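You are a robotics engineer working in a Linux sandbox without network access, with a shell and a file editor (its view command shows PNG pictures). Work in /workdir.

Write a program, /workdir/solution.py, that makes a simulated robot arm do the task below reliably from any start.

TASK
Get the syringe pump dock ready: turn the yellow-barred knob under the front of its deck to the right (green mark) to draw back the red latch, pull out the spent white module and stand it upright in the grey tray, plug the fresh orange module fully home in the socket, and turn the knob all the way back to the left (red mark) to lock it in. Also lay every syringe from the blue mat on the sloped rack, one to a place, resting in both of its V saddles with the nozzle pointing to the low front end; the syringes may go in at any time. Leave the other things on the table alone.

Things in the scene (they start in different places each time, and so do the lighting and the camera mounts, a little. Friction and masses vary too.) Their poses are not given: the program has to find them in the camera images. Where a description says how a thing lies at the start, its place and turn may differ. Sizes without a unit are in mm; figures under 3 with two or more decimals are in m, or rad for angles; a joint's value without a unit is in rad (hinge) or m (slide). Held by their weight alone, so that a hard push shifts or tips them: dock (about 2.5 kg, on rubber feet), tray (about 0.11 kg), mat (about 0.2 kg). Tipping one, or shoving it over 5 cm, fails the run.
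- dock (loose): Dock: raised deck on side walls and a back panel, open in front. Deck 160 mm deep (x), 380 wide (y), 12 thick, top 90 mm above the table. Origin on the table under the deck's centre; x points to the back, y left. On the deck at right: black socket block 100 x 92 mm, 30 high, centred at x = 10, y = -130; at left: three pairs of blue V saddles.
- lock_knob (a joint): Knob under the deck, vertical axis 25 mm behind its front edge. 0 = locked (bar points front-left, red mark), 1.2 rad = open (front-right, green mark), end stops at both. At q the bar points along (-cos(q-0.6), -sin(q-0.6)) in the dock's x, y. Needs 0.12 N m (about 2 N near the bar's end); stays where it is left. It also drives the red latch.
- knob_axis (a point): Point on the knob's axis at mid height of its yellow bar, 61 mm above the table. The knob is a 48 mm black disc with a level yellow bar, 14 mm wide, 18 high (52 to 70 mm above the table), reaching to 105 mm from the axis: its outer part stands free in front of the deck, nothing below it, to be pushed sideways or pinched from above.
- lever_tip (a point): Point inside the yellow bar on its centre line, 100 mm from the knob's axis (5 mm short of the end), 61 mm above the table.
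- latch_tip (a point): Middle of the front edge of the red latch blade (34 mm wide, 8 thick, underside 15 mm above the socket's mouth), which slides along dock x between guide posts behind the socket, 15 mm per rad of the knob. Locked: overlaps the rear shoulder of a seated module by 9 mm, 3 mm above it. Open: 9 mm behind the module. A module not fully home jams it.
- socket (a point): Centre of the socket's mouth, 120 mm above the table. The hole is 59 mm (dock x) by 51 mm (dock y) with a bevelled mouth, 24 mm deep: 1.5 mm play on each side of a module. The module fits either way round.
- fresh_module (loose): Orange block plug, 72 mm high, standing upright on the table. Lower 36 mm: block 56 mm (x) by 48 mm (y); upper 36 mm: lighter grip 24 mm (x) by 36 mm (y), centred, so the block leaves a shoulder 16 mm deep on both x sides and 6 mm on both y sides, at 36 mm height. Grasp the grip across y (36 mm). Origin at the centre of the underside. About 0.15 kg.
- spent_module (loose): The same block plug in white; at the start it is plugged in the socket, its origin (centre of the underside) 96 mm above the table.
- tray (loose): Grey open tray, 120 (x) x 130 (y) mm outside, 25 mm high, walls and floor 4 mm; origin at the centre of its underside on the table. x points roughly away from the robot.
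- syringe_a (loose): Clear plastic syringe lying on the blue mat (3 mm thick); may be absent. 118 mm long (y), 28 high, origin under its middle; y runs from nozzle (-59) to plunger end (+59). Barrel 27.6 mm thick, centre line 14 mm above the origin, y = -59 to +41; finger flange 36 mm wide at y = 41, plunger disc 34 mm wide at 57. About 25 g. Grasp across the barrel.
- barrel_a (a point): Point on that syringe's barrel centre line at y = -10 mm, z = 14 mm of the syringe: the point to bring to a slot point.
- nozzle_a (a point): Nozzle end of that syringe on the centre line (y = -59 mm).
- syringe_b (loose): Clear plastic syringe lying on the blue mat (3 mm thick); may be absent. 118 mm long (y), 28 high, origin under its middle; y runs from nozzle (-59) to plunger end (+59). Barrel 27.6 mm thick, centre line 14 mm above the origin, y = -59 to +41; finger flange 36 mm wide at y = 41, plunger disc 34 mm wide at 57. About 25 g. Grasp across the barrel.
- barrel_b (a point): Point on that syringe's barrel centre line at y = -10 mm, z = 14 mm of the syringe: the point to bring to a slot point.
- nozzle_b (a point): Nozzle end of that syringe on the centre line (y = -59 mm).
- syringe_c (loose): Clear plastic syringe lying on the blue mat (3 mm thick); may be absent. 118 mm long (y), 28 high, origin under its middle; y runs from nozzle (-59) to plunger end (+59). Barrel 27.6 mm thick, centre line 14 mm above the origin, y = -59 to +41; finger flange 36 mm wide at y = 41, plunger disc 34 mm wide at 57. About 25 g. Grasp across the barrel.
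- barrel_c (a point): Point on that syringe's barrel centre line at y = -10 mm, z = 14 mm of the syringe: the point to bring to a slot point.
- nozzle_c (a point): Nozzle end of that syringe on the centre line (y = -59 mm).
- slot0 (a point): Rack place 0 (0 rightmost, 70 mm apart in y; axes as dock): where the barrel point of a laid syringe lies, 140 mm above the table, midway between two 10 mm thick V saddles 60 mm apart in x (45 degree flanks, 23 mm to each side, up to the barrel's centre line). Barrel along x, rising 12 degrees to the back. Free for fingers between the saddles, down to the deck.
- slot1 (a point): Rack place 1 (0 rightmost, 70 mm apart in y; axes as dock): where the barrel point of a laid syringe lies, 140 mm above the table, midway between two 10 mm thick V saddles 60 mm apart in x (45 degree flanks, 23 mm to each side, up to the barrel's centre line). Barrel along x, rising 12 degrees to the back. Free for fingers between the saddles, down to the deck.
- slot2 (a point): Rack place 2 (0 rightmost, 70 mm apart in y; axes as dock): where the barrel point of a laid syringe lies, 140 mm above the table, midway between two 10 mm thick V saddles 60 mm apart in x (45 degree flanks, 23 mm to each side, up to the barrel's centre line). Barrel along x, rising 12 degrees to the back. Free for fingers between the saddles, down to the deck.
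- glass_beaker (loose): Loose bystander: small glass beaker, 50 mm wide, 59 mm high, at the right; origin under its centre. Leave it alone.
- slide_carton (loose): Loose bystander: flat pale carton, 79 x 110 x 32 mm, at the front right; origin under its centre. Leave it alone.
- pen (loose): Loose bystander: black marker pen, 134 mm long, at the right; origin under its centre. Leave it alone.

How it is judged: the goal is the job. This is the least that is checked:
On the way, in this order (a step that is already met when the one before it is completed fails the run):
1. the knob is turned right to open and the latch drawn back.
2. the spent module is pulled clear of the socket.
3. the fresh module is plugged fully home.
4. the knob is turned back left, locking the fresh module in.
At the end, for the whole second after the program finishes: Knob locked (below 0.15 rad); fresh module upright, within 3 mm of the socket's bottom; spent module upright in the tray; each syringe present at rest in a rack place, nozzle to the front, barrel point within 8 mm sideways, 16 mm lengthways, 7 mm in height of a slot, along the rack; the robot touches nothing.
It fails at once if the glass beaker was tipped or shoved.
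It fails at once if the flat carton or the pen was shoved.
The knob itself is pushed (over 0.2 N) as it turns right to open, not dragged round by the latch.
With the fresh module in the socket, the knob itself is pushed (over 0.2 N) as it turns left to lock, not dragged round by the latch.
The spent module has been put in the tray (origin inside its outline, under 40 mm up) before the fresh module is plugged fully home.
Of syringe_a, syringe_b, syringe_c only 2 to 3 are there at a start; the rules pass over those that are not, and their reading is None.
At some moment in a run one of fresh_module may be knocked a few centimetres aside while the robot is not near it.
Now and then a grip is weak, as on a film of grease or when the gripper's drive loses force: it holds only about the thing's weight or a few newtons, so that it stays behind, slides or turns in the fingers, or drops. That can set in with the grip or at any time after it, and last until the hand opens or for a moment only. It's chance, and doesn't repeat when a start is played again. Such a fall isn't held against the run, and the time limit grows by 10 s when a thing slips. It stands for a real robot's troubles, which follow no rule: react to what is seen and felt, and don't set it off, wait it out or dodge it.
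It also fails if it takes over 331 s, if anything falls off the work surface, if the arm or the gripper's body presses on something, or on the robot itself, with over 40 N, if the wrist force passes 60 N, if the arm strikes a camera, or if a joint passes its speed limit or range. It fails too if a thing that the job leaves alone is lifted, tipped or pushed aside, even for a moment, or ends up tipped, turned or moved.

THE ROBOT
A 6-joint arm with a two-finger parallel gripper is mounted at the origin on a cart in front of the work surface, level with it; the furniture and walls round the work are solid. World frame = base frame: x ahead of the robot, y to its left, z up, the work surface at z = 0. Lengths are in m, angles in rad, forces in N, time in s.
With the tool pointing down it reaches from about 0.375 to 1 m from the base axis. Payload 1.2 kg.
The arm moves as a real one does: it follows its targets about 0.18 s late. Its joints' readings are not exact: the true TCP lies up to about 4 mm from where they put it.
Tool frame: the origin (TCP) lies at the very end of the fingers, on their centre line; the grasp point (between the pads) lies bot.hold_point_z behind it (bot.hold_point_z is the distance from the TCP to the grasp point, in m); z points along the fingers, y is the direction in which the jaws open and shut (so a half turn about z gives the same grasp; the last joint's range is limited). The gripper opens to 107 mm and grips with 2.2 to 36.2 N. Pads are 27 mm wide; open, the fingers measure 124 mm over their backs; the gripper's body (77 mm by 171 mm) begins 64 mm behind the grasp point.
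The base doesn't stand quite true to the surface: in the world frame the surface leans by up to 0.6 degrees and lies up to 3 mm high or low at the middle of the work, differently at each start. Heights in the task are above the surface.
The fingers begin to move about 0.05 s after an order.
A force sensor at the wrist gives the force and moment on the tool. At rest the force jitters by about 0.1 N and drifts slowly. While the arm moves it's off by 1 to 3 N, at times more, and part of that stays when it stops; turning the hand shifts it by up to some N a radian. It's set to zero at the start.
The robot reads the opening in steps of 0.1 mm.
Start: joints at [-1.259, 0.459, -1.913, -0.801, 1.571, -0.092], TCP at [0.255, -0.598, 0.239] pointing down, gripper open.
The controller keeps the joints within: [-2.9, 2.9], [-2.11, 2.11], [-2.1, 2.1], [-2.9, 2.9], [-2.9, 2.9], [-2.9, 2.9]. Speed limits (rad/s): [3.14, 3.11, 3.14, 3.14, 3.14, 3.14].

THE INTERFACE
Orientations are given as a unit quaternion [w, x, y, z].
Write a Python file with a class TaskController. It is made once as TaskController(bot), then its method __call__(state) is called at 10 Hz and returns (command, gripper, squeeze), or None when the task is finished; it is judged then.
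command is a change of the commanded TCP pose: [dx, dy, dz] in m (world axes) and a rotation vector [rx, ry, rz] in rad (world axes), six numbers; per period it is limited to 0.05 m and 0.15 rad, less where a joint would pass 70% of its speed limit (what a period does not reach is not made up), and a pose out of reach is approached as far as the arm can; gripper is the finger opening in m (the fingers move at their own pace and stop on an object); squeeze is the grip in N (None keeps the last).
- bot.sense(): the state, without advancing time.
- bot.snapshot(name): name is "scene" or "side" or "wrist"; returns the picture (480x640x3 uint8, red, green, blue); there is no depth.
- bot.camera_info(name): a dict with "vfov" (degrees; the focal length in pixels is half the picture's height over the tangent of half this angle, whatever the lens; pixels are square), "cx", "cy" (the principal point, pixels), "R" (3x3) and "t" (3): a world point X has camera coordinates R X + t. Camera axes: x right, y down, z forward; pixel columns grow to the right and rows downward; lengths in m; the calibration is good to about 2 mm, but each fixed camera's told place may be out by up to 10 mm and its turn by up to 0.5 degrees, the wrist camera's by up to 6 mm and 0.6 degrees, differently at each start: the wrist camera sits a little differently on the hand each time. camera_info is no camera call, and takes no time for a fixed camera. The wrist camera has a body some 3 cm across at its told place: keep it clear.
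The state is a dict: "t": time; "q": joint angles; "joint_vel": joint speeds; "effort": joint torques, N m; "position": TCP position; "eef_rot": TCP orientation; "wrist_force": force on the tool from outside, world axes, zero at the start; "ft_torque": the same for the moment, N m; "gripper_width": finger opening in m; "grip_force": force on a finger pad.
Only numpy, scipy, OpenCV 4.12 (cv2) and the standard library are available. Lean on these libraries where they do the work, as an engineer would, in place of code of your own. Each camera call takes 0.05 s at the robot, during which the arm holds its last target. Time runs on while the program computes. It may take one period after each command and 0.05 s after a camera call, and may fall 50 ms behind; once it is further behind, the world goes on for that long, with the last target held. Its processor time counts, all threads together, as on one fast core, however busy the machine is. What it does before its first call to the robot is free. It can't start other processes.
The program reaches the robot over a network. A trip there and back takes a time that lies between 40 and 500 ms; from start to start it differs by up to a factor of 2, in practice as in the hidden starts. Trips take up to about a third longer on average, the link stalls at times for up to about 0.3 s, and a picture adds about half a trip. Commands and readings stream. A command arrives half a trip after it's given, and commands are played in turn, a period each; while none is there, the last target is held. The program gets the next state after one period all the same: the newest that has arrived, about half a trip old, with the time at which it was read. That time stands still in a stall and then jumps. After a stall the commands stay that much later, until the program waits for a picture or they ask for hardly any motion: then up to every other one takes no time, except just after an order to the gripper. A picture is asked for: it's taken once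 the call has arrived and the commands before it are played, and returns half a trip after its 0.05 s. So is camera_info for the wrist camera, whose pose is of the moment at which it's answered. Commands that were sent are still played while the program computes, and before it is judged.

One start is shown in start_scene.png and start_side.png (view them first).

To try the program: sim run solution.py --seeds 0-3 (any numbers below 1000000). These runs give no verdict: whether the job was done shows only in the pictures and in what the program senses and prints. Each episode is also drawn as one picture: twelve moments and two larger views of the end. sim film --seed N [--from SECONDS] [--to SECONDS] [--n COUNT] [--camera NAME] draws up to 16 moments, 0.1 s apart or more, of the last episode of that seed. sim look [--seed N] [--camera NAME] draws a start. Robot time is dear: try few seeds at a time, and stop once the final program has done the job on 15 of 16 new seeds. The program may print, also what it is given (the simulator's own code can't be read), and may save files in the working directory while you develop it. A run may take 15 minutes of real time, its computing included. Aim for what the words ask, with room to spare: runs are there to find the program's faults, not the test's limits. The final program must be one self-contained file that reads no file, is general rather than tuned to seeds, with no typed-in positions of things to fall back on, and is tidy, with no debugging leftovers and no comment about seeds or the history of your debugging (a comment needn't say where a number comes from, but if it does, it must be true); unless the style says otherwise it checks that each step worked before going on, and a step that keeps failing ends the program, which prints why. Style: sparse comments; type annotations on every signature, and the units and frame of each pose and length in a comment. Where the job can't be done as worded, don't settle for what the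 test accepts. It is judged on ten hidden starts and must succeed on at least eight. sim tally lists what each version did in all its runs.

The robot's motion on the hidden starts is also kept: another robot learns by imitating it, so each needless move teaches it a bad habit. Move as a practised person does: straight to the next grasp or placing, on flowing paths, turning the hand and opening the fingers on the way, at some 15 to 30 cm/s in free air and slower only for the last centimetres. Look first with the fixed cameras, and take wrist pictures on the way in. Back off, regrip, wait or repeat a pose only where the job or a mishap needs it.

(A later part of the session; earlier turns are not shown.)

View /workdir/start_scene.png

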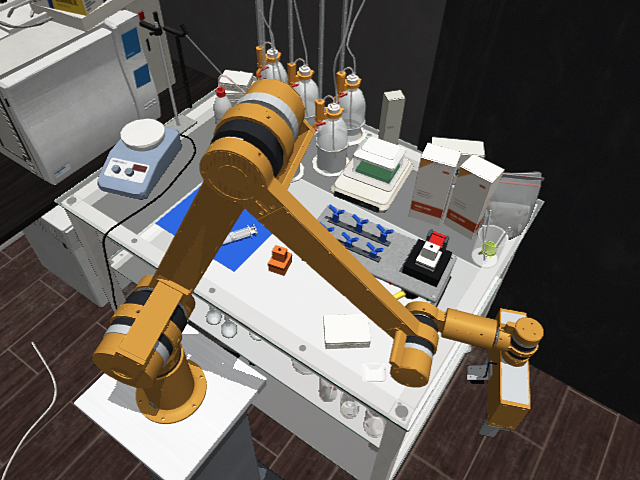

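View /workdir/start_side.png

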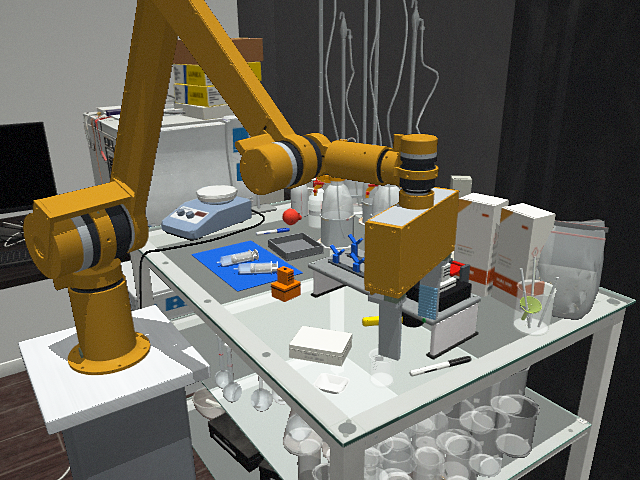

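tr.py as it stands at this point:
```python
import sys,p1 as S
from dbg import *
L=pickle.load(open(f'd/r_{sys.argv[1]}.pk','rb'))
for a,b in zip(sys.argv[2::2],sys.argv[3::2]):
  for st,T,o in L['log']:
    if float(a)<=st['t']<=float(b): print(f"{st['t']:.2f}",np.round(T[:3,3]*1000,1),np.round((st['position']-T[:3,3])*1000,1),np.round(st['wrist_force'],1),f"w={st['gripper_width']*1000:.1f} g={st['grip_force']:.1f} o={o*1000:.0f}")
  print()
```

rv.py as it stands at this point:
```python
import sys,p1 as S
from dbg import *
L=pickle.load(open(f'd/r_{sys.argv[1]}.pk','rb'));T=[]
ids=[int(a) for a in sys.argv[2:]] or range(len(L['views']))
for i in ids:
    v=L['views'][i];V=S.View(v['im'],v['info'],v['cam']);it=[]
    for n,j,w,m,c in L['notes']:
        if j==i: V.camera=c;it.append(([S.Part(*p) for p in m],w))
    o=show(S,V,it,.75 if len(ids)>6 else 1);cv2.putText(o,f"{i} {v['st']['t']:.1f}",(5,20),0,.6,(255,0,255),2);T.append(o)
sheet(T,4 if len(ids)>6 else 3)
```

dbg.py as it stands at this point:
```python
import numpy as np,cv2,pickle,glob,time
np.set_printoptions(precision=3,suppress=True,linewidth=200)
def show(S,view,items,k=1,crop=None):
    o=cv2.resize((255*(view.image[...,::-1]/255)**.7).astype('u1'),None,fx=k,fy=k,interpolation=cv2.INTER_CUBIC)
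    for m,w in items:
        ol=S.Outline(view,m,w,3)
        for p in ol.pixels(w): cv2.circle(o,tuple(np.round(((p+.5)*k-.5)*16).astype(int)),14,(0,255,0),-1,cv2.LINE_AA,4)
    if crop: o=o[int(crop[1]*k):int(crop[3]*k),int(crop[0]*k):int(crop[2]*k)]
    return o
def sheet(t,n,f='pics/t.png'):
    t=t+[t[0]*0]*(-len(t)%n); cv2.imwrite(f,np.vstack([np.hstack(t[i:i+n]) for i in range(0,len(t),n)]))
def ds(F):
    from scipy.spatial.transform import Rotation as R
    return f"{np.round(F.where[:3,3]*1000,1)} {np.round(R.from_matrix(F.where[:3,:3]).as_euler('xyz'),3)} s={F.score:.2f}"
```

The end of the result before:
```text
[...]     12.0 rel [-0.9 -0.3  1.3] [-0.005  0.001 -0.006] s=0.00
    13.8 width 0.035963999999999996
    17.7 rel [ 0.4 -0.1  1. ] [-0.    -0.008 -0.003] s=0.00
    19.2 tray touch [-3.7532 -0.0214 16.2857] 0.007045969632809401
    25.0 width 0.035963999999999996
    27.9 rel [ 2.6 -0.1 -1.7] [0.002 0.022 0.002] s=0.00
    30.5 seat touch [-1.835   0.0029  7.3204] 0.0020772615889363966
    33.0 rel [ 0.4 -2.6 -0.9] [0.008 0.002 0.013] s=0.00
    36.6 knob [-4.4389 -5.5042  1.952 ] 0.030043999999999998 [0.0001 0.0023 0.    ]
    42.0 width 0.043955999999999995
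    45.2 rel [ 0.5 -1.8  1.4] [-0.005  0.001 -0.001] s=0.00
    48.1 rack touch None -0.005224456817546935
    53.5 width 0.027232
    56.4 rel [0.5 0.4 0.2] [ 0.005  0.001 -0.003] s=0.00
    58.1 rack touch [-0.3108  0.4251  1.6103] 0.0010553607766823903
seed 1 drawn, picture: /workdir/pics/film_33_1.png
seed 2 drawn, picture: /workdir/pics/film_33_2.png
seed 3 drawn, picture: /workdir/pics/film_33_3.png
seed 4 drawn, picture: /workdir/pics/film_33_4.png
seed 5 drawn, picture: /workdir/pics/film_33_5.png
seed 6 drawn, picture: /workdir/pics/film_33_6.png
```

```bash
cd /workdir; grep -E "^seed|cal |dock1|dock  ?\[" o | cut -c1-90| head -50; sed -n '/^seed 5: st/,/^seed 1 dr/p' o; python3 tr.py 9964 25 28; python3 tr.py 7694 14.8 18; sim film --seed 5 --from 22 --to 25.5 --n 8 --camera side;  sim film --seed 3 --from 25.5 --to 27.8 --n 8 --camera side; sim film --seed 4 --from 15.2 --to 17.8 --n 8 --camera side; python3 rv.py 5005
```

View /workdir/pics/t.png

```text
seed 1: ran (58.26 s, 0.68 s of it while the program computed)
    0.1 cal [ 5.6 -0.5  0.4] [ 0.017 -0.003  0.006] s=0.76
    5.0 dock1 [ 568.7 -161.7   -2.1] [0.01  0.051 0.145] s=0.65
    11.3 dock [ 571.7 -164.6   -2.8] [0.003 0.037 0.145] s=0.61
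    26.6 dock [ 575.8 -166.6   -2.5] [0.001 0.038 0.13 ] s=0.80
    31.1 dock [ 575.6 -165.6   -4.1] [-0.003  0.036  0.128] s=0.83
    43.4 dock [ 576.7 -167.2   -2.2] [-0.008  0.036  0.127] s=0.76
    53.1 dock [ 578. -168.   -2.] [-0.01   0.034  0.128] s=0.74
seed 2: ran (74.65 s, 0.88 s of it while the program computed)
    0.1 cal [ 0.6 -2.1 -2. ] [ 0.017 -0.005 -0.005] s=0.73
    4.9 dock1 [ 596.8 -176.    -4. ] [0.019 0.038 0.07 ] s=0.74
    11.4 dock [ 598.1 -180.3   -4.4] [0.008 0.036 0.069] s=0.64
    27.9 dock [ 598.1 -180.8   -3.4] [0.008 0.031 0.069] s=0.81
    32.6 dock [ 597.9 -179.6   -5.4] [0.006 0.031 0.071] s=0.73
    45.1 dock [ 600.  -181.4   -2.9] [0.001 0.028 0.067] s=0.74
    57.4 dock [ 600.6 -181.9   -2.8] [-0.002  0.028  0.066] s=0.69
    69.1 dock [ 601.  -181.7   -2.3] [0.001 0.028 0.066] s=0.64
seed 3: ran (27.87 s, 0.42 s of it while the program computed)
    0.1 cal [1.  1.3 2.8] [ 0.013 -0.001  0.005] s=0.77
    5.1 dock1 [ 555.8 -125.    -4. ] [0.013 0.026 0.036] s=0.73
    11.6 dock [ 557.4 -128.4   -4.9] [0.005 0.024 0.034] s=0.63
seed 4: ran (17.84 s, 0.33 s of it while the program computed)
    0.1 cal [ 1.3  2.2 -3.6] [ 0.003 -0.002  0.007] s=0.71
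    5.6 dock1 [ 570.4 -180.4    0.9] [0.002 0.029 0.106] s=0.67
    13.1 dock [ 572.  -184.8   -0. ] [0.005 0.029 0.122] s=0.58
seed 5: stopped at 25.50 s: the force at the wrist passed 60 N (25.5 s, 0.55 s of it while
    0.1 cal [-2.9  2.1  1.2] [-0.009  0.005 -0.019] s=0.45
    5.1 dock1 [ 559.9 -120.1   -4.1] [ 0.004  0.023 -0.111] s=0.65
    12.4 dock [ 561.8 -126.9   -6. ] [ 0.01  0.02 -0.09] s=0.58
seed 6: ran (62.03 s, 0.79 s of it while the program computed)
    0.1 cal [-0.9  1.   4.3] [ 0.021 -0.001  0.004] s=0.74
    5.5 dock1 [ 611.8 -168.    -1.9] [ 0.005  0.044 -0.03 ] s=0.65
    12.0 dock [ 612.6 -170.2   -1.8] [ 0.004  0.042 -0.023] s=0.58
    27.9 dock [ 611.7 -171.3   -1.2] [ 0.001  0.045 -0.024] s=0.73
    33.0 dock [ 612.5 -169.7   -4. ] [-0.002  0.042 -0.023] s=0.81
    45.2 dock [ 613.6 -172.2   -0.2] [-0.005  0.038 -0.025] s=0.66
    56.4 dock [ 614.1 -172.7   -0.6] [-0.007  0.039 -0.03 ] s=0.67
seed 1 drawn, picture: /workdir/pics/film_33_1.png
seed 2 drawn, picture: /workdir/pics/film_33_2.png
seed 3 drawn, picture: /workdir/pics/film_33_3.png
seed 4 drawn, picture: /workdir/pics/film_33_4.png
seed 5 drawn, picture: /workdir/pics/film_33_5.png
seed 6 drawn, picture: /workdir/pics/film_33_6.png
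seed 5: stopped at 25.50 s: the force at the wrist passed 60 N (25.5 s, 0.55 s of it while the program computed)
  peaks (forces smoothed over 0.04 s; joint_speed as a share of its limit): {'wrist_N': 60.75, 'joint_speed': 0.48}
  printed:
    d/r_8045.pk
    0.1 cal [-2.9  2.1  1.2] [-0.009  0.005 -0.019] s=0.45
    0.1 dock0 [ 564.1 -121.8   -0.3] [-0.001  0.    -0.134] s=0.51
    5.1 dock1 [ 559.9 -120.1   -4.1] [ 0.004  0.023 -0.111] s=0.65
    5.1 scene [ 0.3  0.2 -0.6] [-0.002 -0.001 -0.005] s=0.53
    5.1 side [ 1.3  0.2 -0.5] [-0.006  0.    -0.002] s=0.61
    9.6 knob None 0.030043999999999998 [-0.0002 -0.0054  0.0002]
    12.4 dock [ 561.8 -126.9   -6. ] [ 0.01  0.02 -0.09] s=0.58
    12.4 spent [ 560.9 -259.2   89.3] [ 0.005  0.02  -0.097] s=0.90
    12.4 rel [-1.  -0.9  0.8] [-0.005  0.001 -0.008] s=0.00
    13.8 tray0 [618.3 311.2  -0.9] [-0.001  0.001 -0.13 ] s=0.84
    14.2 width 0.035963999999999996
    18.1 held [607.7 308.9  76.6] [-0.003  0.006  0.285] s=0.76
    18.1 rel [-0.5 -1.6  0.6] [-0.009 -0.013  0.005] s=0.00
    18.1 tray [628.2 306.9  -2.8] [ 0.008  0.003 -0.079] s=0.77
    19.8 tray touch [-0.9562  0.2125  4.6091] 0.001252392307623973
    20.2 fresh0 [464.9 -41.8   0. ] [ 0.    -0.     1.428] s=0.97
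    20.2 syr0 [450.3 337.4   3.2] [ 0.     0.    -1.708] s=0.74
    20.2 syr0 [438.7 163.6   3.1] [ 0.    -0.     2.217] s=0.93
    20.2 syr0 [423.8 250.8   2.5] [ 0.     0.    -1.011] s=0.88
    23.7 fresh [476.9 -57.9   0.4] [ 0.    -0.    -0.079] s=0.19
seed 6: ran (62.03 s, 0.79 s of it while the program computed)
  peaks (forces smoothed over 0.04 s; joint_speed as a share of its limit): {'wrist_N': 37.89, 'joint_speed': 0.47}
  printed:
    d/r_5005.pk
    0.1 cal [-0.9  1.   4.3] [ 0.021 -0.001  0.004] s=0.74
    0.1 dock0 [ 629.7 -158.7    1.4] [ 0.002 -0.    -0.034] s=0.71
    5.5 dock1 [ 611.8 -168.    -1.9] [ 0.005  0.044 -0.03 ] s=0.65
    5.5 scene [0.5 1.1 0.6] [-0.009  0.001  0.003] s=0.74
    5.5 side [-0.   2.  -1.1] [-0.007 -0.003  0.008] s=0.54
    9.3 knob [-2.8111  5.1912 -2.0833] 0.030043999999999998 [-0.0001 -0.0017  0.0002]
    12.0 dock [ 612.6 -170.2   -1.8] [ 0.004  0.042 -0.023] s=0.58
    12.0 spent [ 622.7 -301.2   94.4] [-0.     0.043 -0.029] s=0.98
    12.0 rel [-0.9 -0.3  1.3] [-0.005  0.001 -0.006] s=0.00
    13.4 tray0 [630.8 295.   -0.7] [-0.001  0.001 -0.219] s=0.93
    13.8 width 0.035963999999999996
    17.7 held [619.7 293.7  76.6] [-0.001  0.035  0.259] s=0.66
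    17.7 rel [ 0.4 -0.1  1. ] [-0.    -0.008 -0.003] s=0.00
    17.7 tray [634.  295.7  -7.4] [-0.006  0.011 -0.175] s=0.95
    19.2 tray touch [-3.7532 -0.0214 16.2857] 0.007045969632809401
    19.6 fresh0 [451.7  -0.6   0.1] [0.    0.    1.177] s=1.00
    19.6 syr0 [445.9 183.1   3.2] [ 0.    0.   -2.29] s=0.83
    19.6 syr0 [489.2 270.6   2.9] [ 0.    -0.     0.264] s=0.90
    23.1 fresh [452.6  -3.    3.6] [0.003 0.003 1.183] s=0.99
    25.0 width 0.035963999999999996
    27.9 held [ 628.  -301.3  141.4] [ 0.002  0.022 -0.022] s=0.98
    27.9 rel [ 2.6 -0.1 -1.7] [0.002 0.022 0.002] s=0.00
    27.9 dock [ 611.7 -171.3   -1.2] [ 0.001  0.045 -0.024] s=0.73
    30.5 seat touch [-1.835   0.0029  7.3204] 0.0020772615889363966
    33.0 dock [ 612.5 -169.7   -4. ] [-0.002  0.042 -0.023] s=0.81
    33.0 seated [ 623.9 -302.4   90.8] [ 0.007  0.044 -0.01 ] s=0.81
    33.0 rel [ 0.4 -2.6 -0.9] [0.008 0.002 0.013] s=0.00
    36.6 knob [-4.4389 -5.5042  1.952 ] 0.030043999999999998 [0.0001 0.0023 0.    ]
    40.1 syr [449.3 180.7  -4.1] [-0.     0.001 -2.209] s=0.75
    40.1 syr [493.2 271.9  -4.4] [ 0.001 -0.     0.277] s=0.83
    42.0 width 0.043955999999999995
    45.2 held [ 628.4 -169.2  169.7] [ 0.162 -0.001 -1.593] s=0.80
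    45.2 rel [ 0.5 -1.8  1.4] [-0.005  0.001 -0.001] s=0.00
    45.2 dock [ 613.6 -172.2   -0.2] [-0.005  0.038 -0.025] s=0.66
    48.1 rack touch None -0.005224456817546935
    51.4 syr [493.8 265.8   3.4] [0.002 0.001 0.289] s=0.68
    53.5 width 0.027232
    56.4 held [ 632.7 -100.9  172.4] [ 0.176 -0.003 -1.594] s=0.88
    56.4 rel [0.5 0.4 0.2] [ 0.005  0.001 -0.003] s=0.00
    56.4 dock [ 614.1 -172.7   -0.6] [-0.007  0.039 -0.03 ] s=0.67
    58.1 rack touch [-0.3108  0.4251  1.6103] 0.0010553607766823903
seed 1 drawn, picture: /workdir/pics/film_33_1.png
25.09 [433.9 -31.3  43.2] [-0.1 -0.3  0.2] [ 0.1  0.2 -0.2] w=47.5 g=0.0 o=0
25.20 [433.9 -31.3  43.2] [-0.  -0.2  0.2] [-0.4  0.   1.7] w=36.0 g=20.0 o=0
25.29 [433.9 -31.3  44.7] [-0.  -0.2 -1.3] [-0.2  0.1  1.8] w=36.0 g=20.0 o=0
25.40 [434.2 -31.7  49.7] [-0.2  0.2 -6.5] [0.1 0.1 0.4] w=36.0 g=5.9 o=0
25.49 [435.5 -33.9  59.9] [ -1.6   2.4 -16.9] [ 0.2 -0.   0.2] w=36.0 g=4.2 o=0
25.59 [438.5 -38.7  76.5] [ -4.6   7.2 -33.5] [0.1 0.1 0.1] w=36.0 g=4.2 o=0
25.70 [443.1 -46.1  97.8] [ -9.3  14.7 -54. ] [ 0.3 -0.4 -0.9] w=36.0 g=4.2 o=0
25.80 [449.1 -55.6 121.9] [-15.3  24.  -73.7] [ 0.1  0.4 -0.6] w=36.0 g=4.2 o=0
25.90 [455.6 -66.1 147. ] [-20.6  32.6 -89.7] [-0.1 -0.3 -0.8] w=36.0 g=4.2 o=0
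25.99 [462.6 -77.4 169.5] [-25.1  40.2 -99.1] [ 0.3  0.3 -1.9] w=32.4 g=0.1 o=0
26.09 [468.4 -86.7 181.4] [-26.7  43.3 -92.6] [-0.5  1.6 -2.3] w=4.6 g=0.0 o=0
26.19 [471.8 -92.2 187.6] [-24.9  40.7 -77.6] [ 0.2  0.6 -0.8] w=0.6 g=0.0 o=0
26.30 [473.7 -95.3 189.8] [-20.2  33.3 -54.5] [ 0.8  0.3 -0.5] w=0.4 g=0.0 o=0
26.38 [473.7 -95.3 189.8] [-14.6  24.6 -35.8] [ 1.6 -1.  -0.6] w=0.4 g=0.0 o=0

14.85 [ 600.8 -313.2  142.7] [0.3 0.2 0.2] [0.1 0.2 1.7] w=36.0 g=20.0 o=0
14.95 [ 600.8 -313.2  143.4] [ 0.3  0.1 -0.6] [-0.   0.5  1.6] w=36.0 g=20.0 o=0
15.05 [ 600.8 -313.2  145.7] [ 0.3  0.1 -3. ] [0.1 0.  0.7] w=36.0 g=6.4 o=0
15.15 [ 600.8 -313.2  149.4] [ 0.2  0.1 -6.9] [ 0.1 -0.   0.6] w=36.0 g=5.9 o=0
15.26 [ 600.8 -313.2  154.7] [  0.2   0.1 -12.3] [ 0.2 -0.   0.6] w=36.0 g=5.9 o=0
15.35 [ 600.8 -313.2  160.7] [  0.2   0.1 -18.3] [ 0.5 -0.4  0.4] w=36.0 g=5.9 o=0
15.45 [ 599.6 -312.5  168. ] [  1.   -0.2 -25.1] [ 0.2  0.4 -0.2] w=36.0 g=5.9 o=0
15.55 [ 595.9 -310.4  177.9] [  4.7  -2.3 -32.1] [ 0.3  0.1 -0.8] w=36.0 g=5.9 o=0
15.66 [ 589.8 -306.7  190.3] [ 10.9  -6.1 -39.1] [ 0.1  0.3 -1. ] w=36.0 g=5.9 o=0
15.76 [ 582.  -298.6  203.1] [ 18.7 -14.2 -45.9] [ 0.5  0.4 -0.7] w=36.0 g=5.9 o=0
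15.86 [ 574.4 -284.3  213. ] [ 25.6 -28.  -49. ] [ 0.7 -0.4 -0.8] w=36.0 g=5.9 o=0
15.95 [ 568.3 -264.4  218.7] [ 29.8 -46.5 -46.7] [ 0.7 -0.7 -1.4] w=35.5 g=5.8 o=0
16.05 [ 564.9 -246.8  219.9] [ 28.7 -61.8 -36.9] [ 0.   0.6 -0.8] w=9.0 g=0.0 o=0
16.15 [ 563.  -236.5  220.4] [ 23.5 -65.5 -25.6] [ 0.1 -0.2  0.2] w=1.0 g=0.0 o=0
16.25 [ 562.2 -231.   220.4] [ 17.  -60.3 -14.4] [-0.7 -0.4  0.2] w=0.4 g=0.0 o=0
16.35 [ 562.2 -231.   220.4] [ 10.7 -44.7  -6. ] [-0.4  0.3 -0.2] w=0.4 g=0.0 o=0

picture: /workdir/pics/part_0_5.png
picture: /workdir/pics/part_1_3.png
picture: /workdir/pics/part_2_4.png
```

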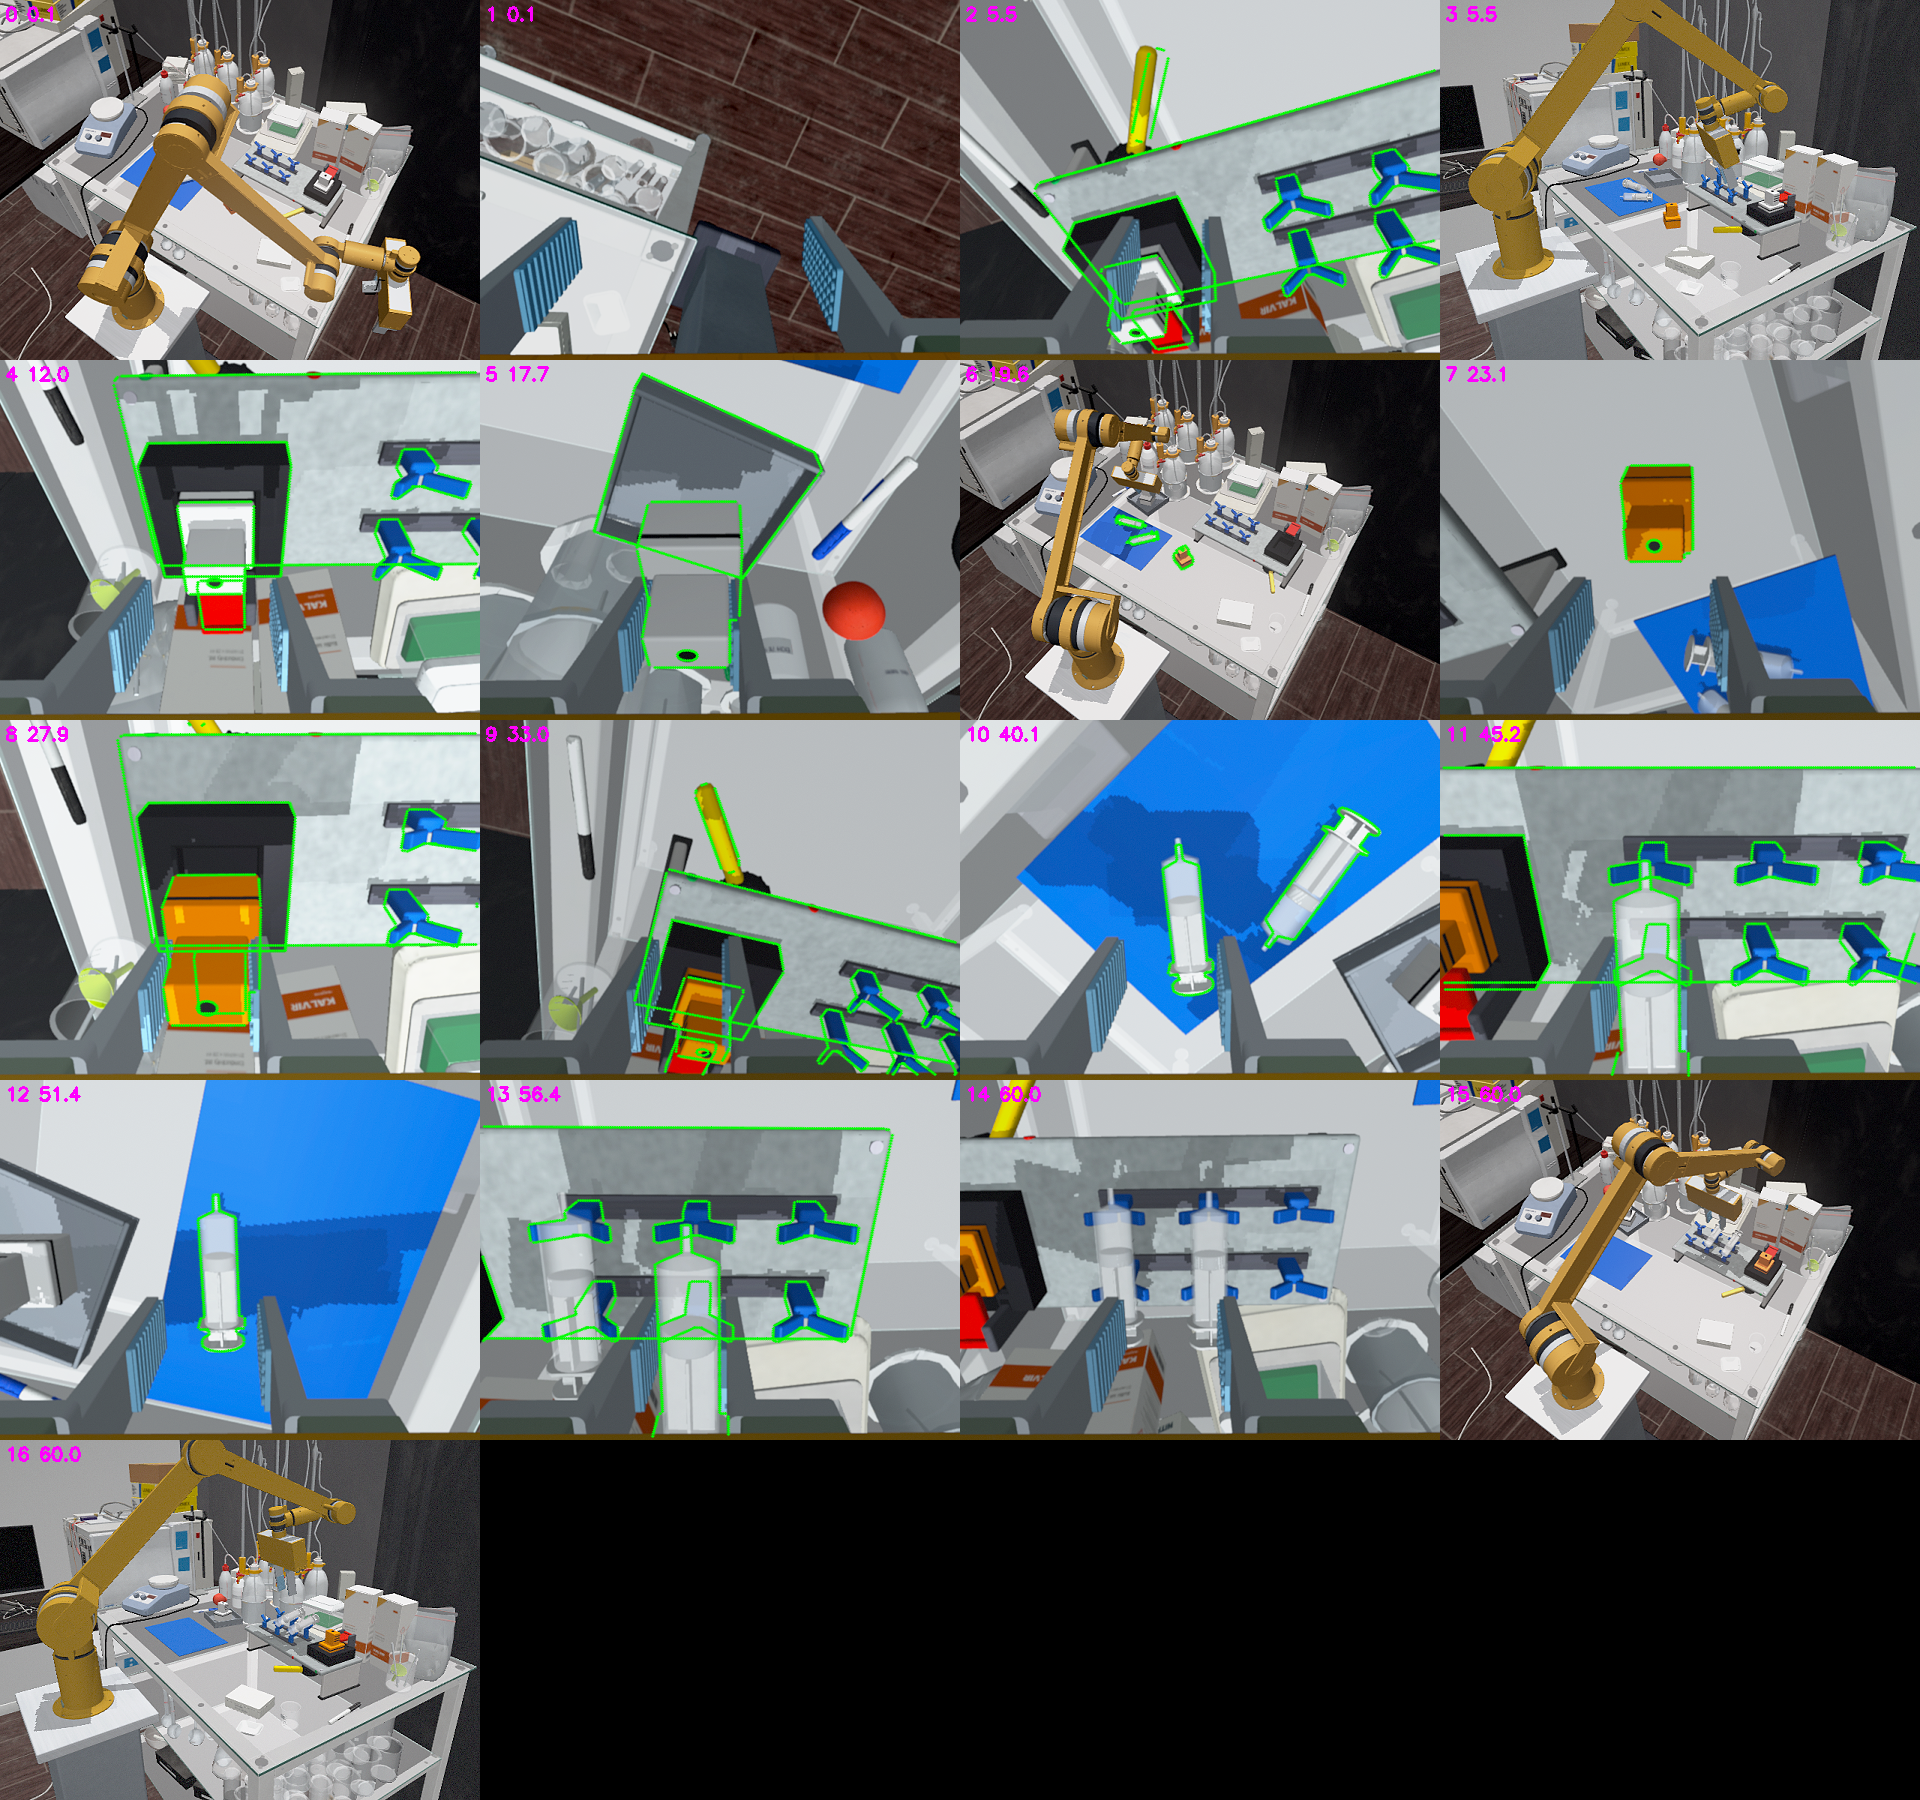

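View /workdir/pics/part_0_5.png

View /workdir/pics/part_1_3.png

```bash
cd /workdir; cat > t4.py <<'E'
import sys,p1 as S
from dbg import *
def tool(st): return S.frame(st['position'],S.Rotation.from_quat(st['eef_rot'],scalar_first=True).as_matrix())
s,C,D,Ee=pickle.load(open('d/cal.pk','rb'))
for r,f in enumerate(sorted(glob.glob('d/s2_*'))):
    P=[p for p in pickle.load(open(f,'rb'))[1] if p['n']=='wrist']
    p=P[0];V=S.View(p['im'],p['ci']);HE=np.linalg.inv(tool(p['st']))@V.camera;c=S.calibrate_wrist(V,tool(p['st']),p['st']['gripper_width'])
    d=S.frame(D[r,:3]/1000,cv2.Rodrigues(D[r,3:]/1000)[0]);print(D[r],C[r],ds(c))
    for p in P[1:7]:
        V=S.View(p['im'],p['ci'],tool(p['st'])@HE@c.where);V.hide(S.placed(tool(p['st']),S.gripper_model(p['st']['gripper_width'])));V.hidden[405:]=1
        print('  ',ds(S.fit([V],S.DOCK,d,[.02,.02,.004,.008,.008,.05])))
L=pickle.load(open('d/r_9964.pk','rb'))
for v in L['views']:
    if v['info']['vfov']>50: print(np.linalg.inv(tool(v['st']))@v['cam'])
print(HE)
E
python3 t4.py
```

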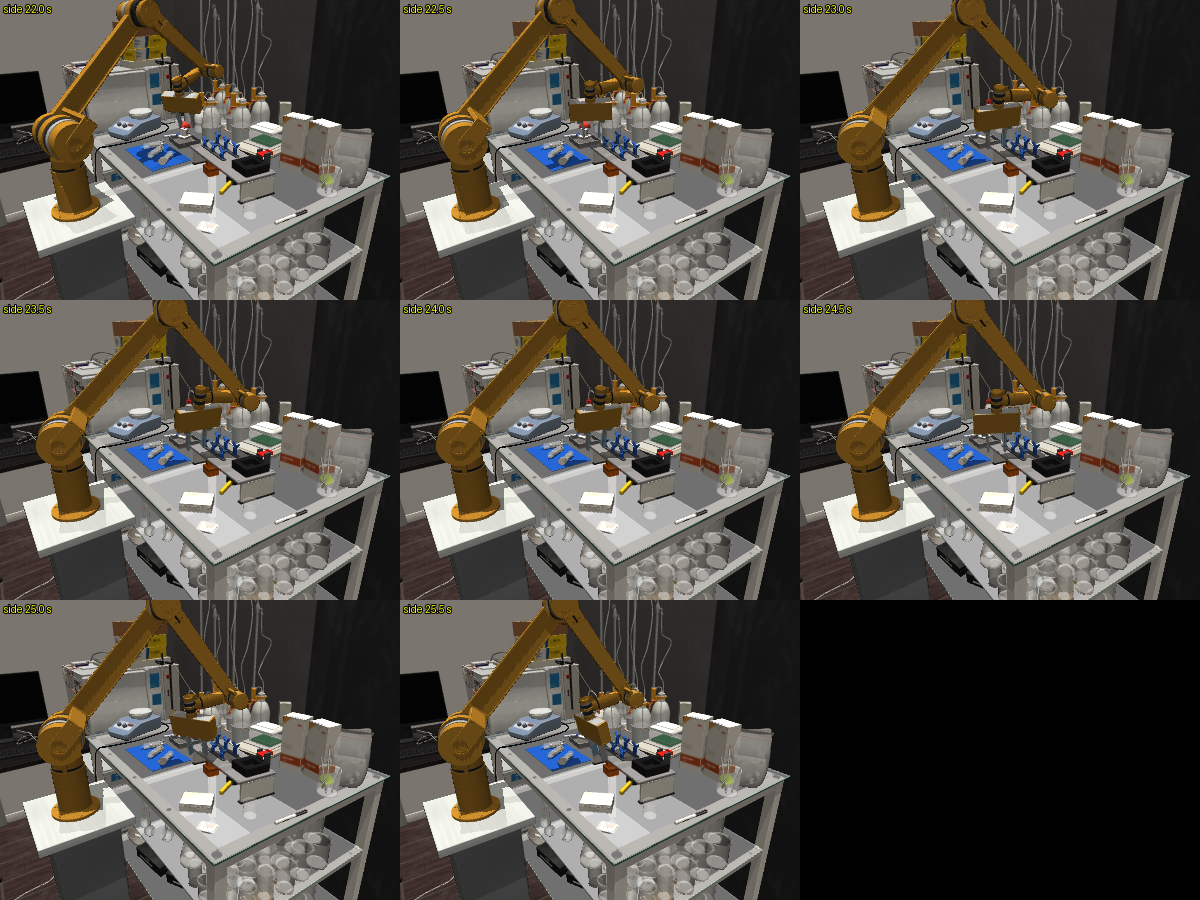

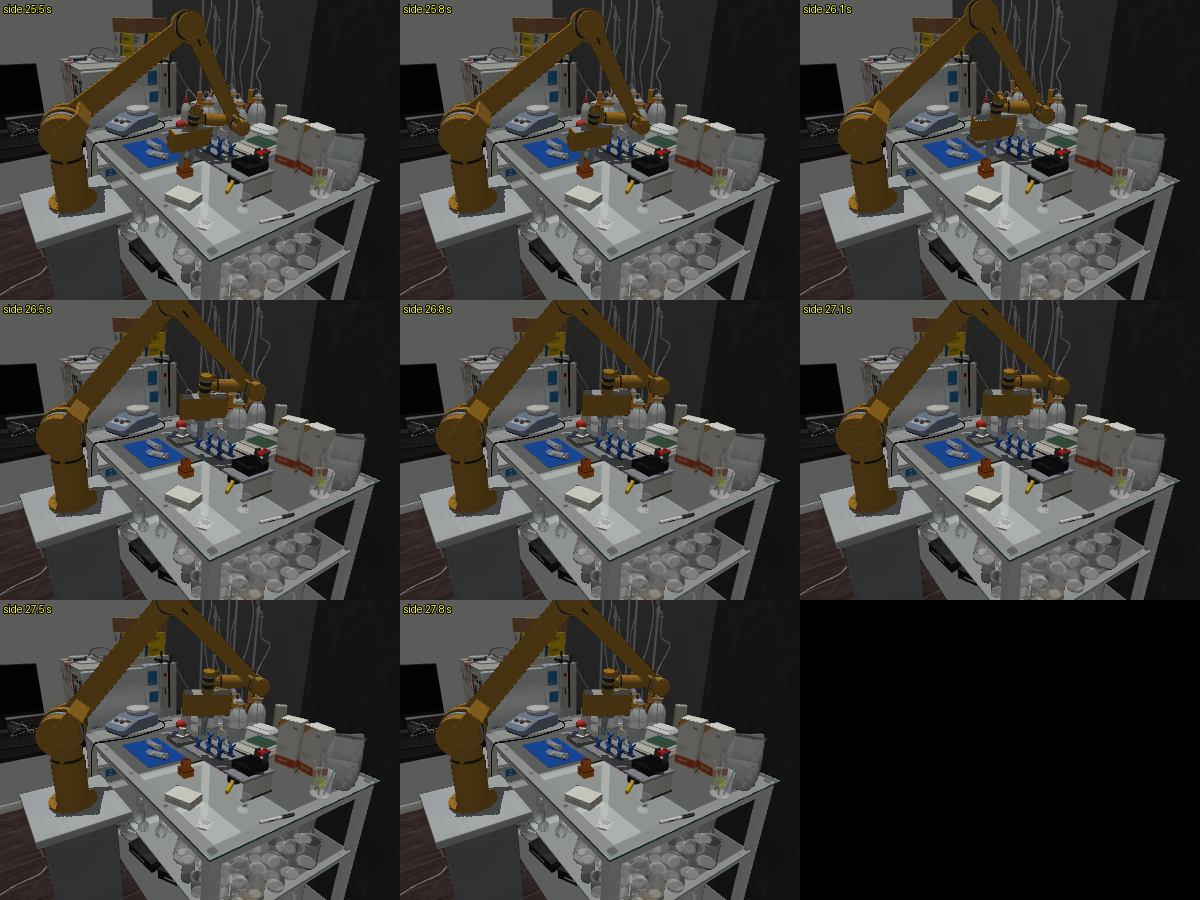

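```text
[ 560.455 -128.668   -3.662    0.478   -6.43    28.624] [-1.091  0.58   1.91   7.661  1.679  5.412] [0.9 1.3 2.8] [ 0.014 -0.001  0.005] s=0.77
   [ 557.6 -127.5   -5.6] [0.003 0.015 0.031] s=0.73
   [ 557.9 -128.7   -3.6] [0.003 0.007 0.03 ] s=0.66
   [ 558.7 -128.5   -4.5] [-0.    -0.011  0.035] s=0.60
   [ 560.8 -131.2   -5.3] [-0.014 -0.004  0.028] s=0.76
   [ 557.8 -130.4   -3.5] [-0.007  0.013  0.028] s=0.73
   [ 561.2 -131.3   -4.8] [-0.013 -0.006  0.029] s=0.89
[ 563.007 -122.849   -3.909    4.125    3.586 -131.077] [-3.707 -0.529 -1.674  0.084 -1.526 -2.755] [-5.6 -2.3  2.8] [-0.01   0.014  0.004] s=0.29
   [ 561.8 -119.7   -6.8] [ 0.023  0.004 -0.127] s=0.74
   [ 561.2 -122.    -7.6] [ 0.018  0.005 -0.124] s=0.55
   [ 562.7 -124.1  -12.1] [-0.009 -0.019 -0.125] s=0.54
   [ 561.7 -122.6   -8.1] [ 0.012  0.016 -0.13 ] s=0.75
   [ 562.3 -121.9   -9.3] [ 0.017  0.008 -0.129] s=0.76
   [ 562.3 -122.3  -10.1] [ 0.019  0.015 -0.13 ] s=0.89
[ 572.729 -182.592    0.895   -4.134   11.818   99.404] [-1.257  1.362 -4.076  4.074 -2.231  8.92 ] [ 1.5  2.2 -3.5] [ 0.003 -0.003  0.007] s=0.72
   [ 571.7 -181.6    0.6] [-0.009  0.023  0.099] s=0.69
   [ 572.5 -183.8    0.1] [-0.014  0.014  0.099] s=0.54
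   [ 571.8 -183.9   -0.1] [-0.005  0.005  0.105] s=0.65
   [ 573.1 -182.     0.7] [-0.002  0.015  0.101] s=0.65
   [ 572.3 -183.8    2.1] [-0.009  0.022  0.1  ] s=0.75
   [ 574.4 -182.4   -0.4] [-0.005  0.009  0.102] s=0.83
[[ 0.    -0.963 -0.27   0.074]
 [ 1.     0.     0.001  0.016]
 [-0.001 -0.27   0.963 -0.157]
 [ 0.     0.     0.     1.   ]]
[[-0.005 -0.966 -0.257  0.072]
 [ 1.    -0.005 -0.     0.017]
 [-0.001 -0.257  0.966 -0.155]
 [ 0.     0.     0.     1.   ]]
[[-0.005 -0.966 -0.257  0.072]
 [ 1.    -0.005 -0.     0.017]
 [-0.001 -0.257  0.966 -0.155]
 [ 0.     0.     0.     1.   ]]
[[-0.005 -0.966 -0.257  0.072]
 [ 1.    -0.005 -0.     0.017]
 [-0.001 -0.257  0.966 -0.155]
 [ 0.     0.     0.     1.   ]]
[[-0.005 -0.966 -0.257  0.072]
 [ 1.    -0.005 -0.     0.017]
 [-0.001 -0.257  0.966 -0.155]
 [ 0.     0.     0.     1.   ]]
[[ 0.    -0.963 -0.27   0.074]
 [ 1.     0.     0.001  0.016]
 [-0.001 -0.27   0.963 -0.157]
 [ 0.     0.     0.     1.   ]]
```

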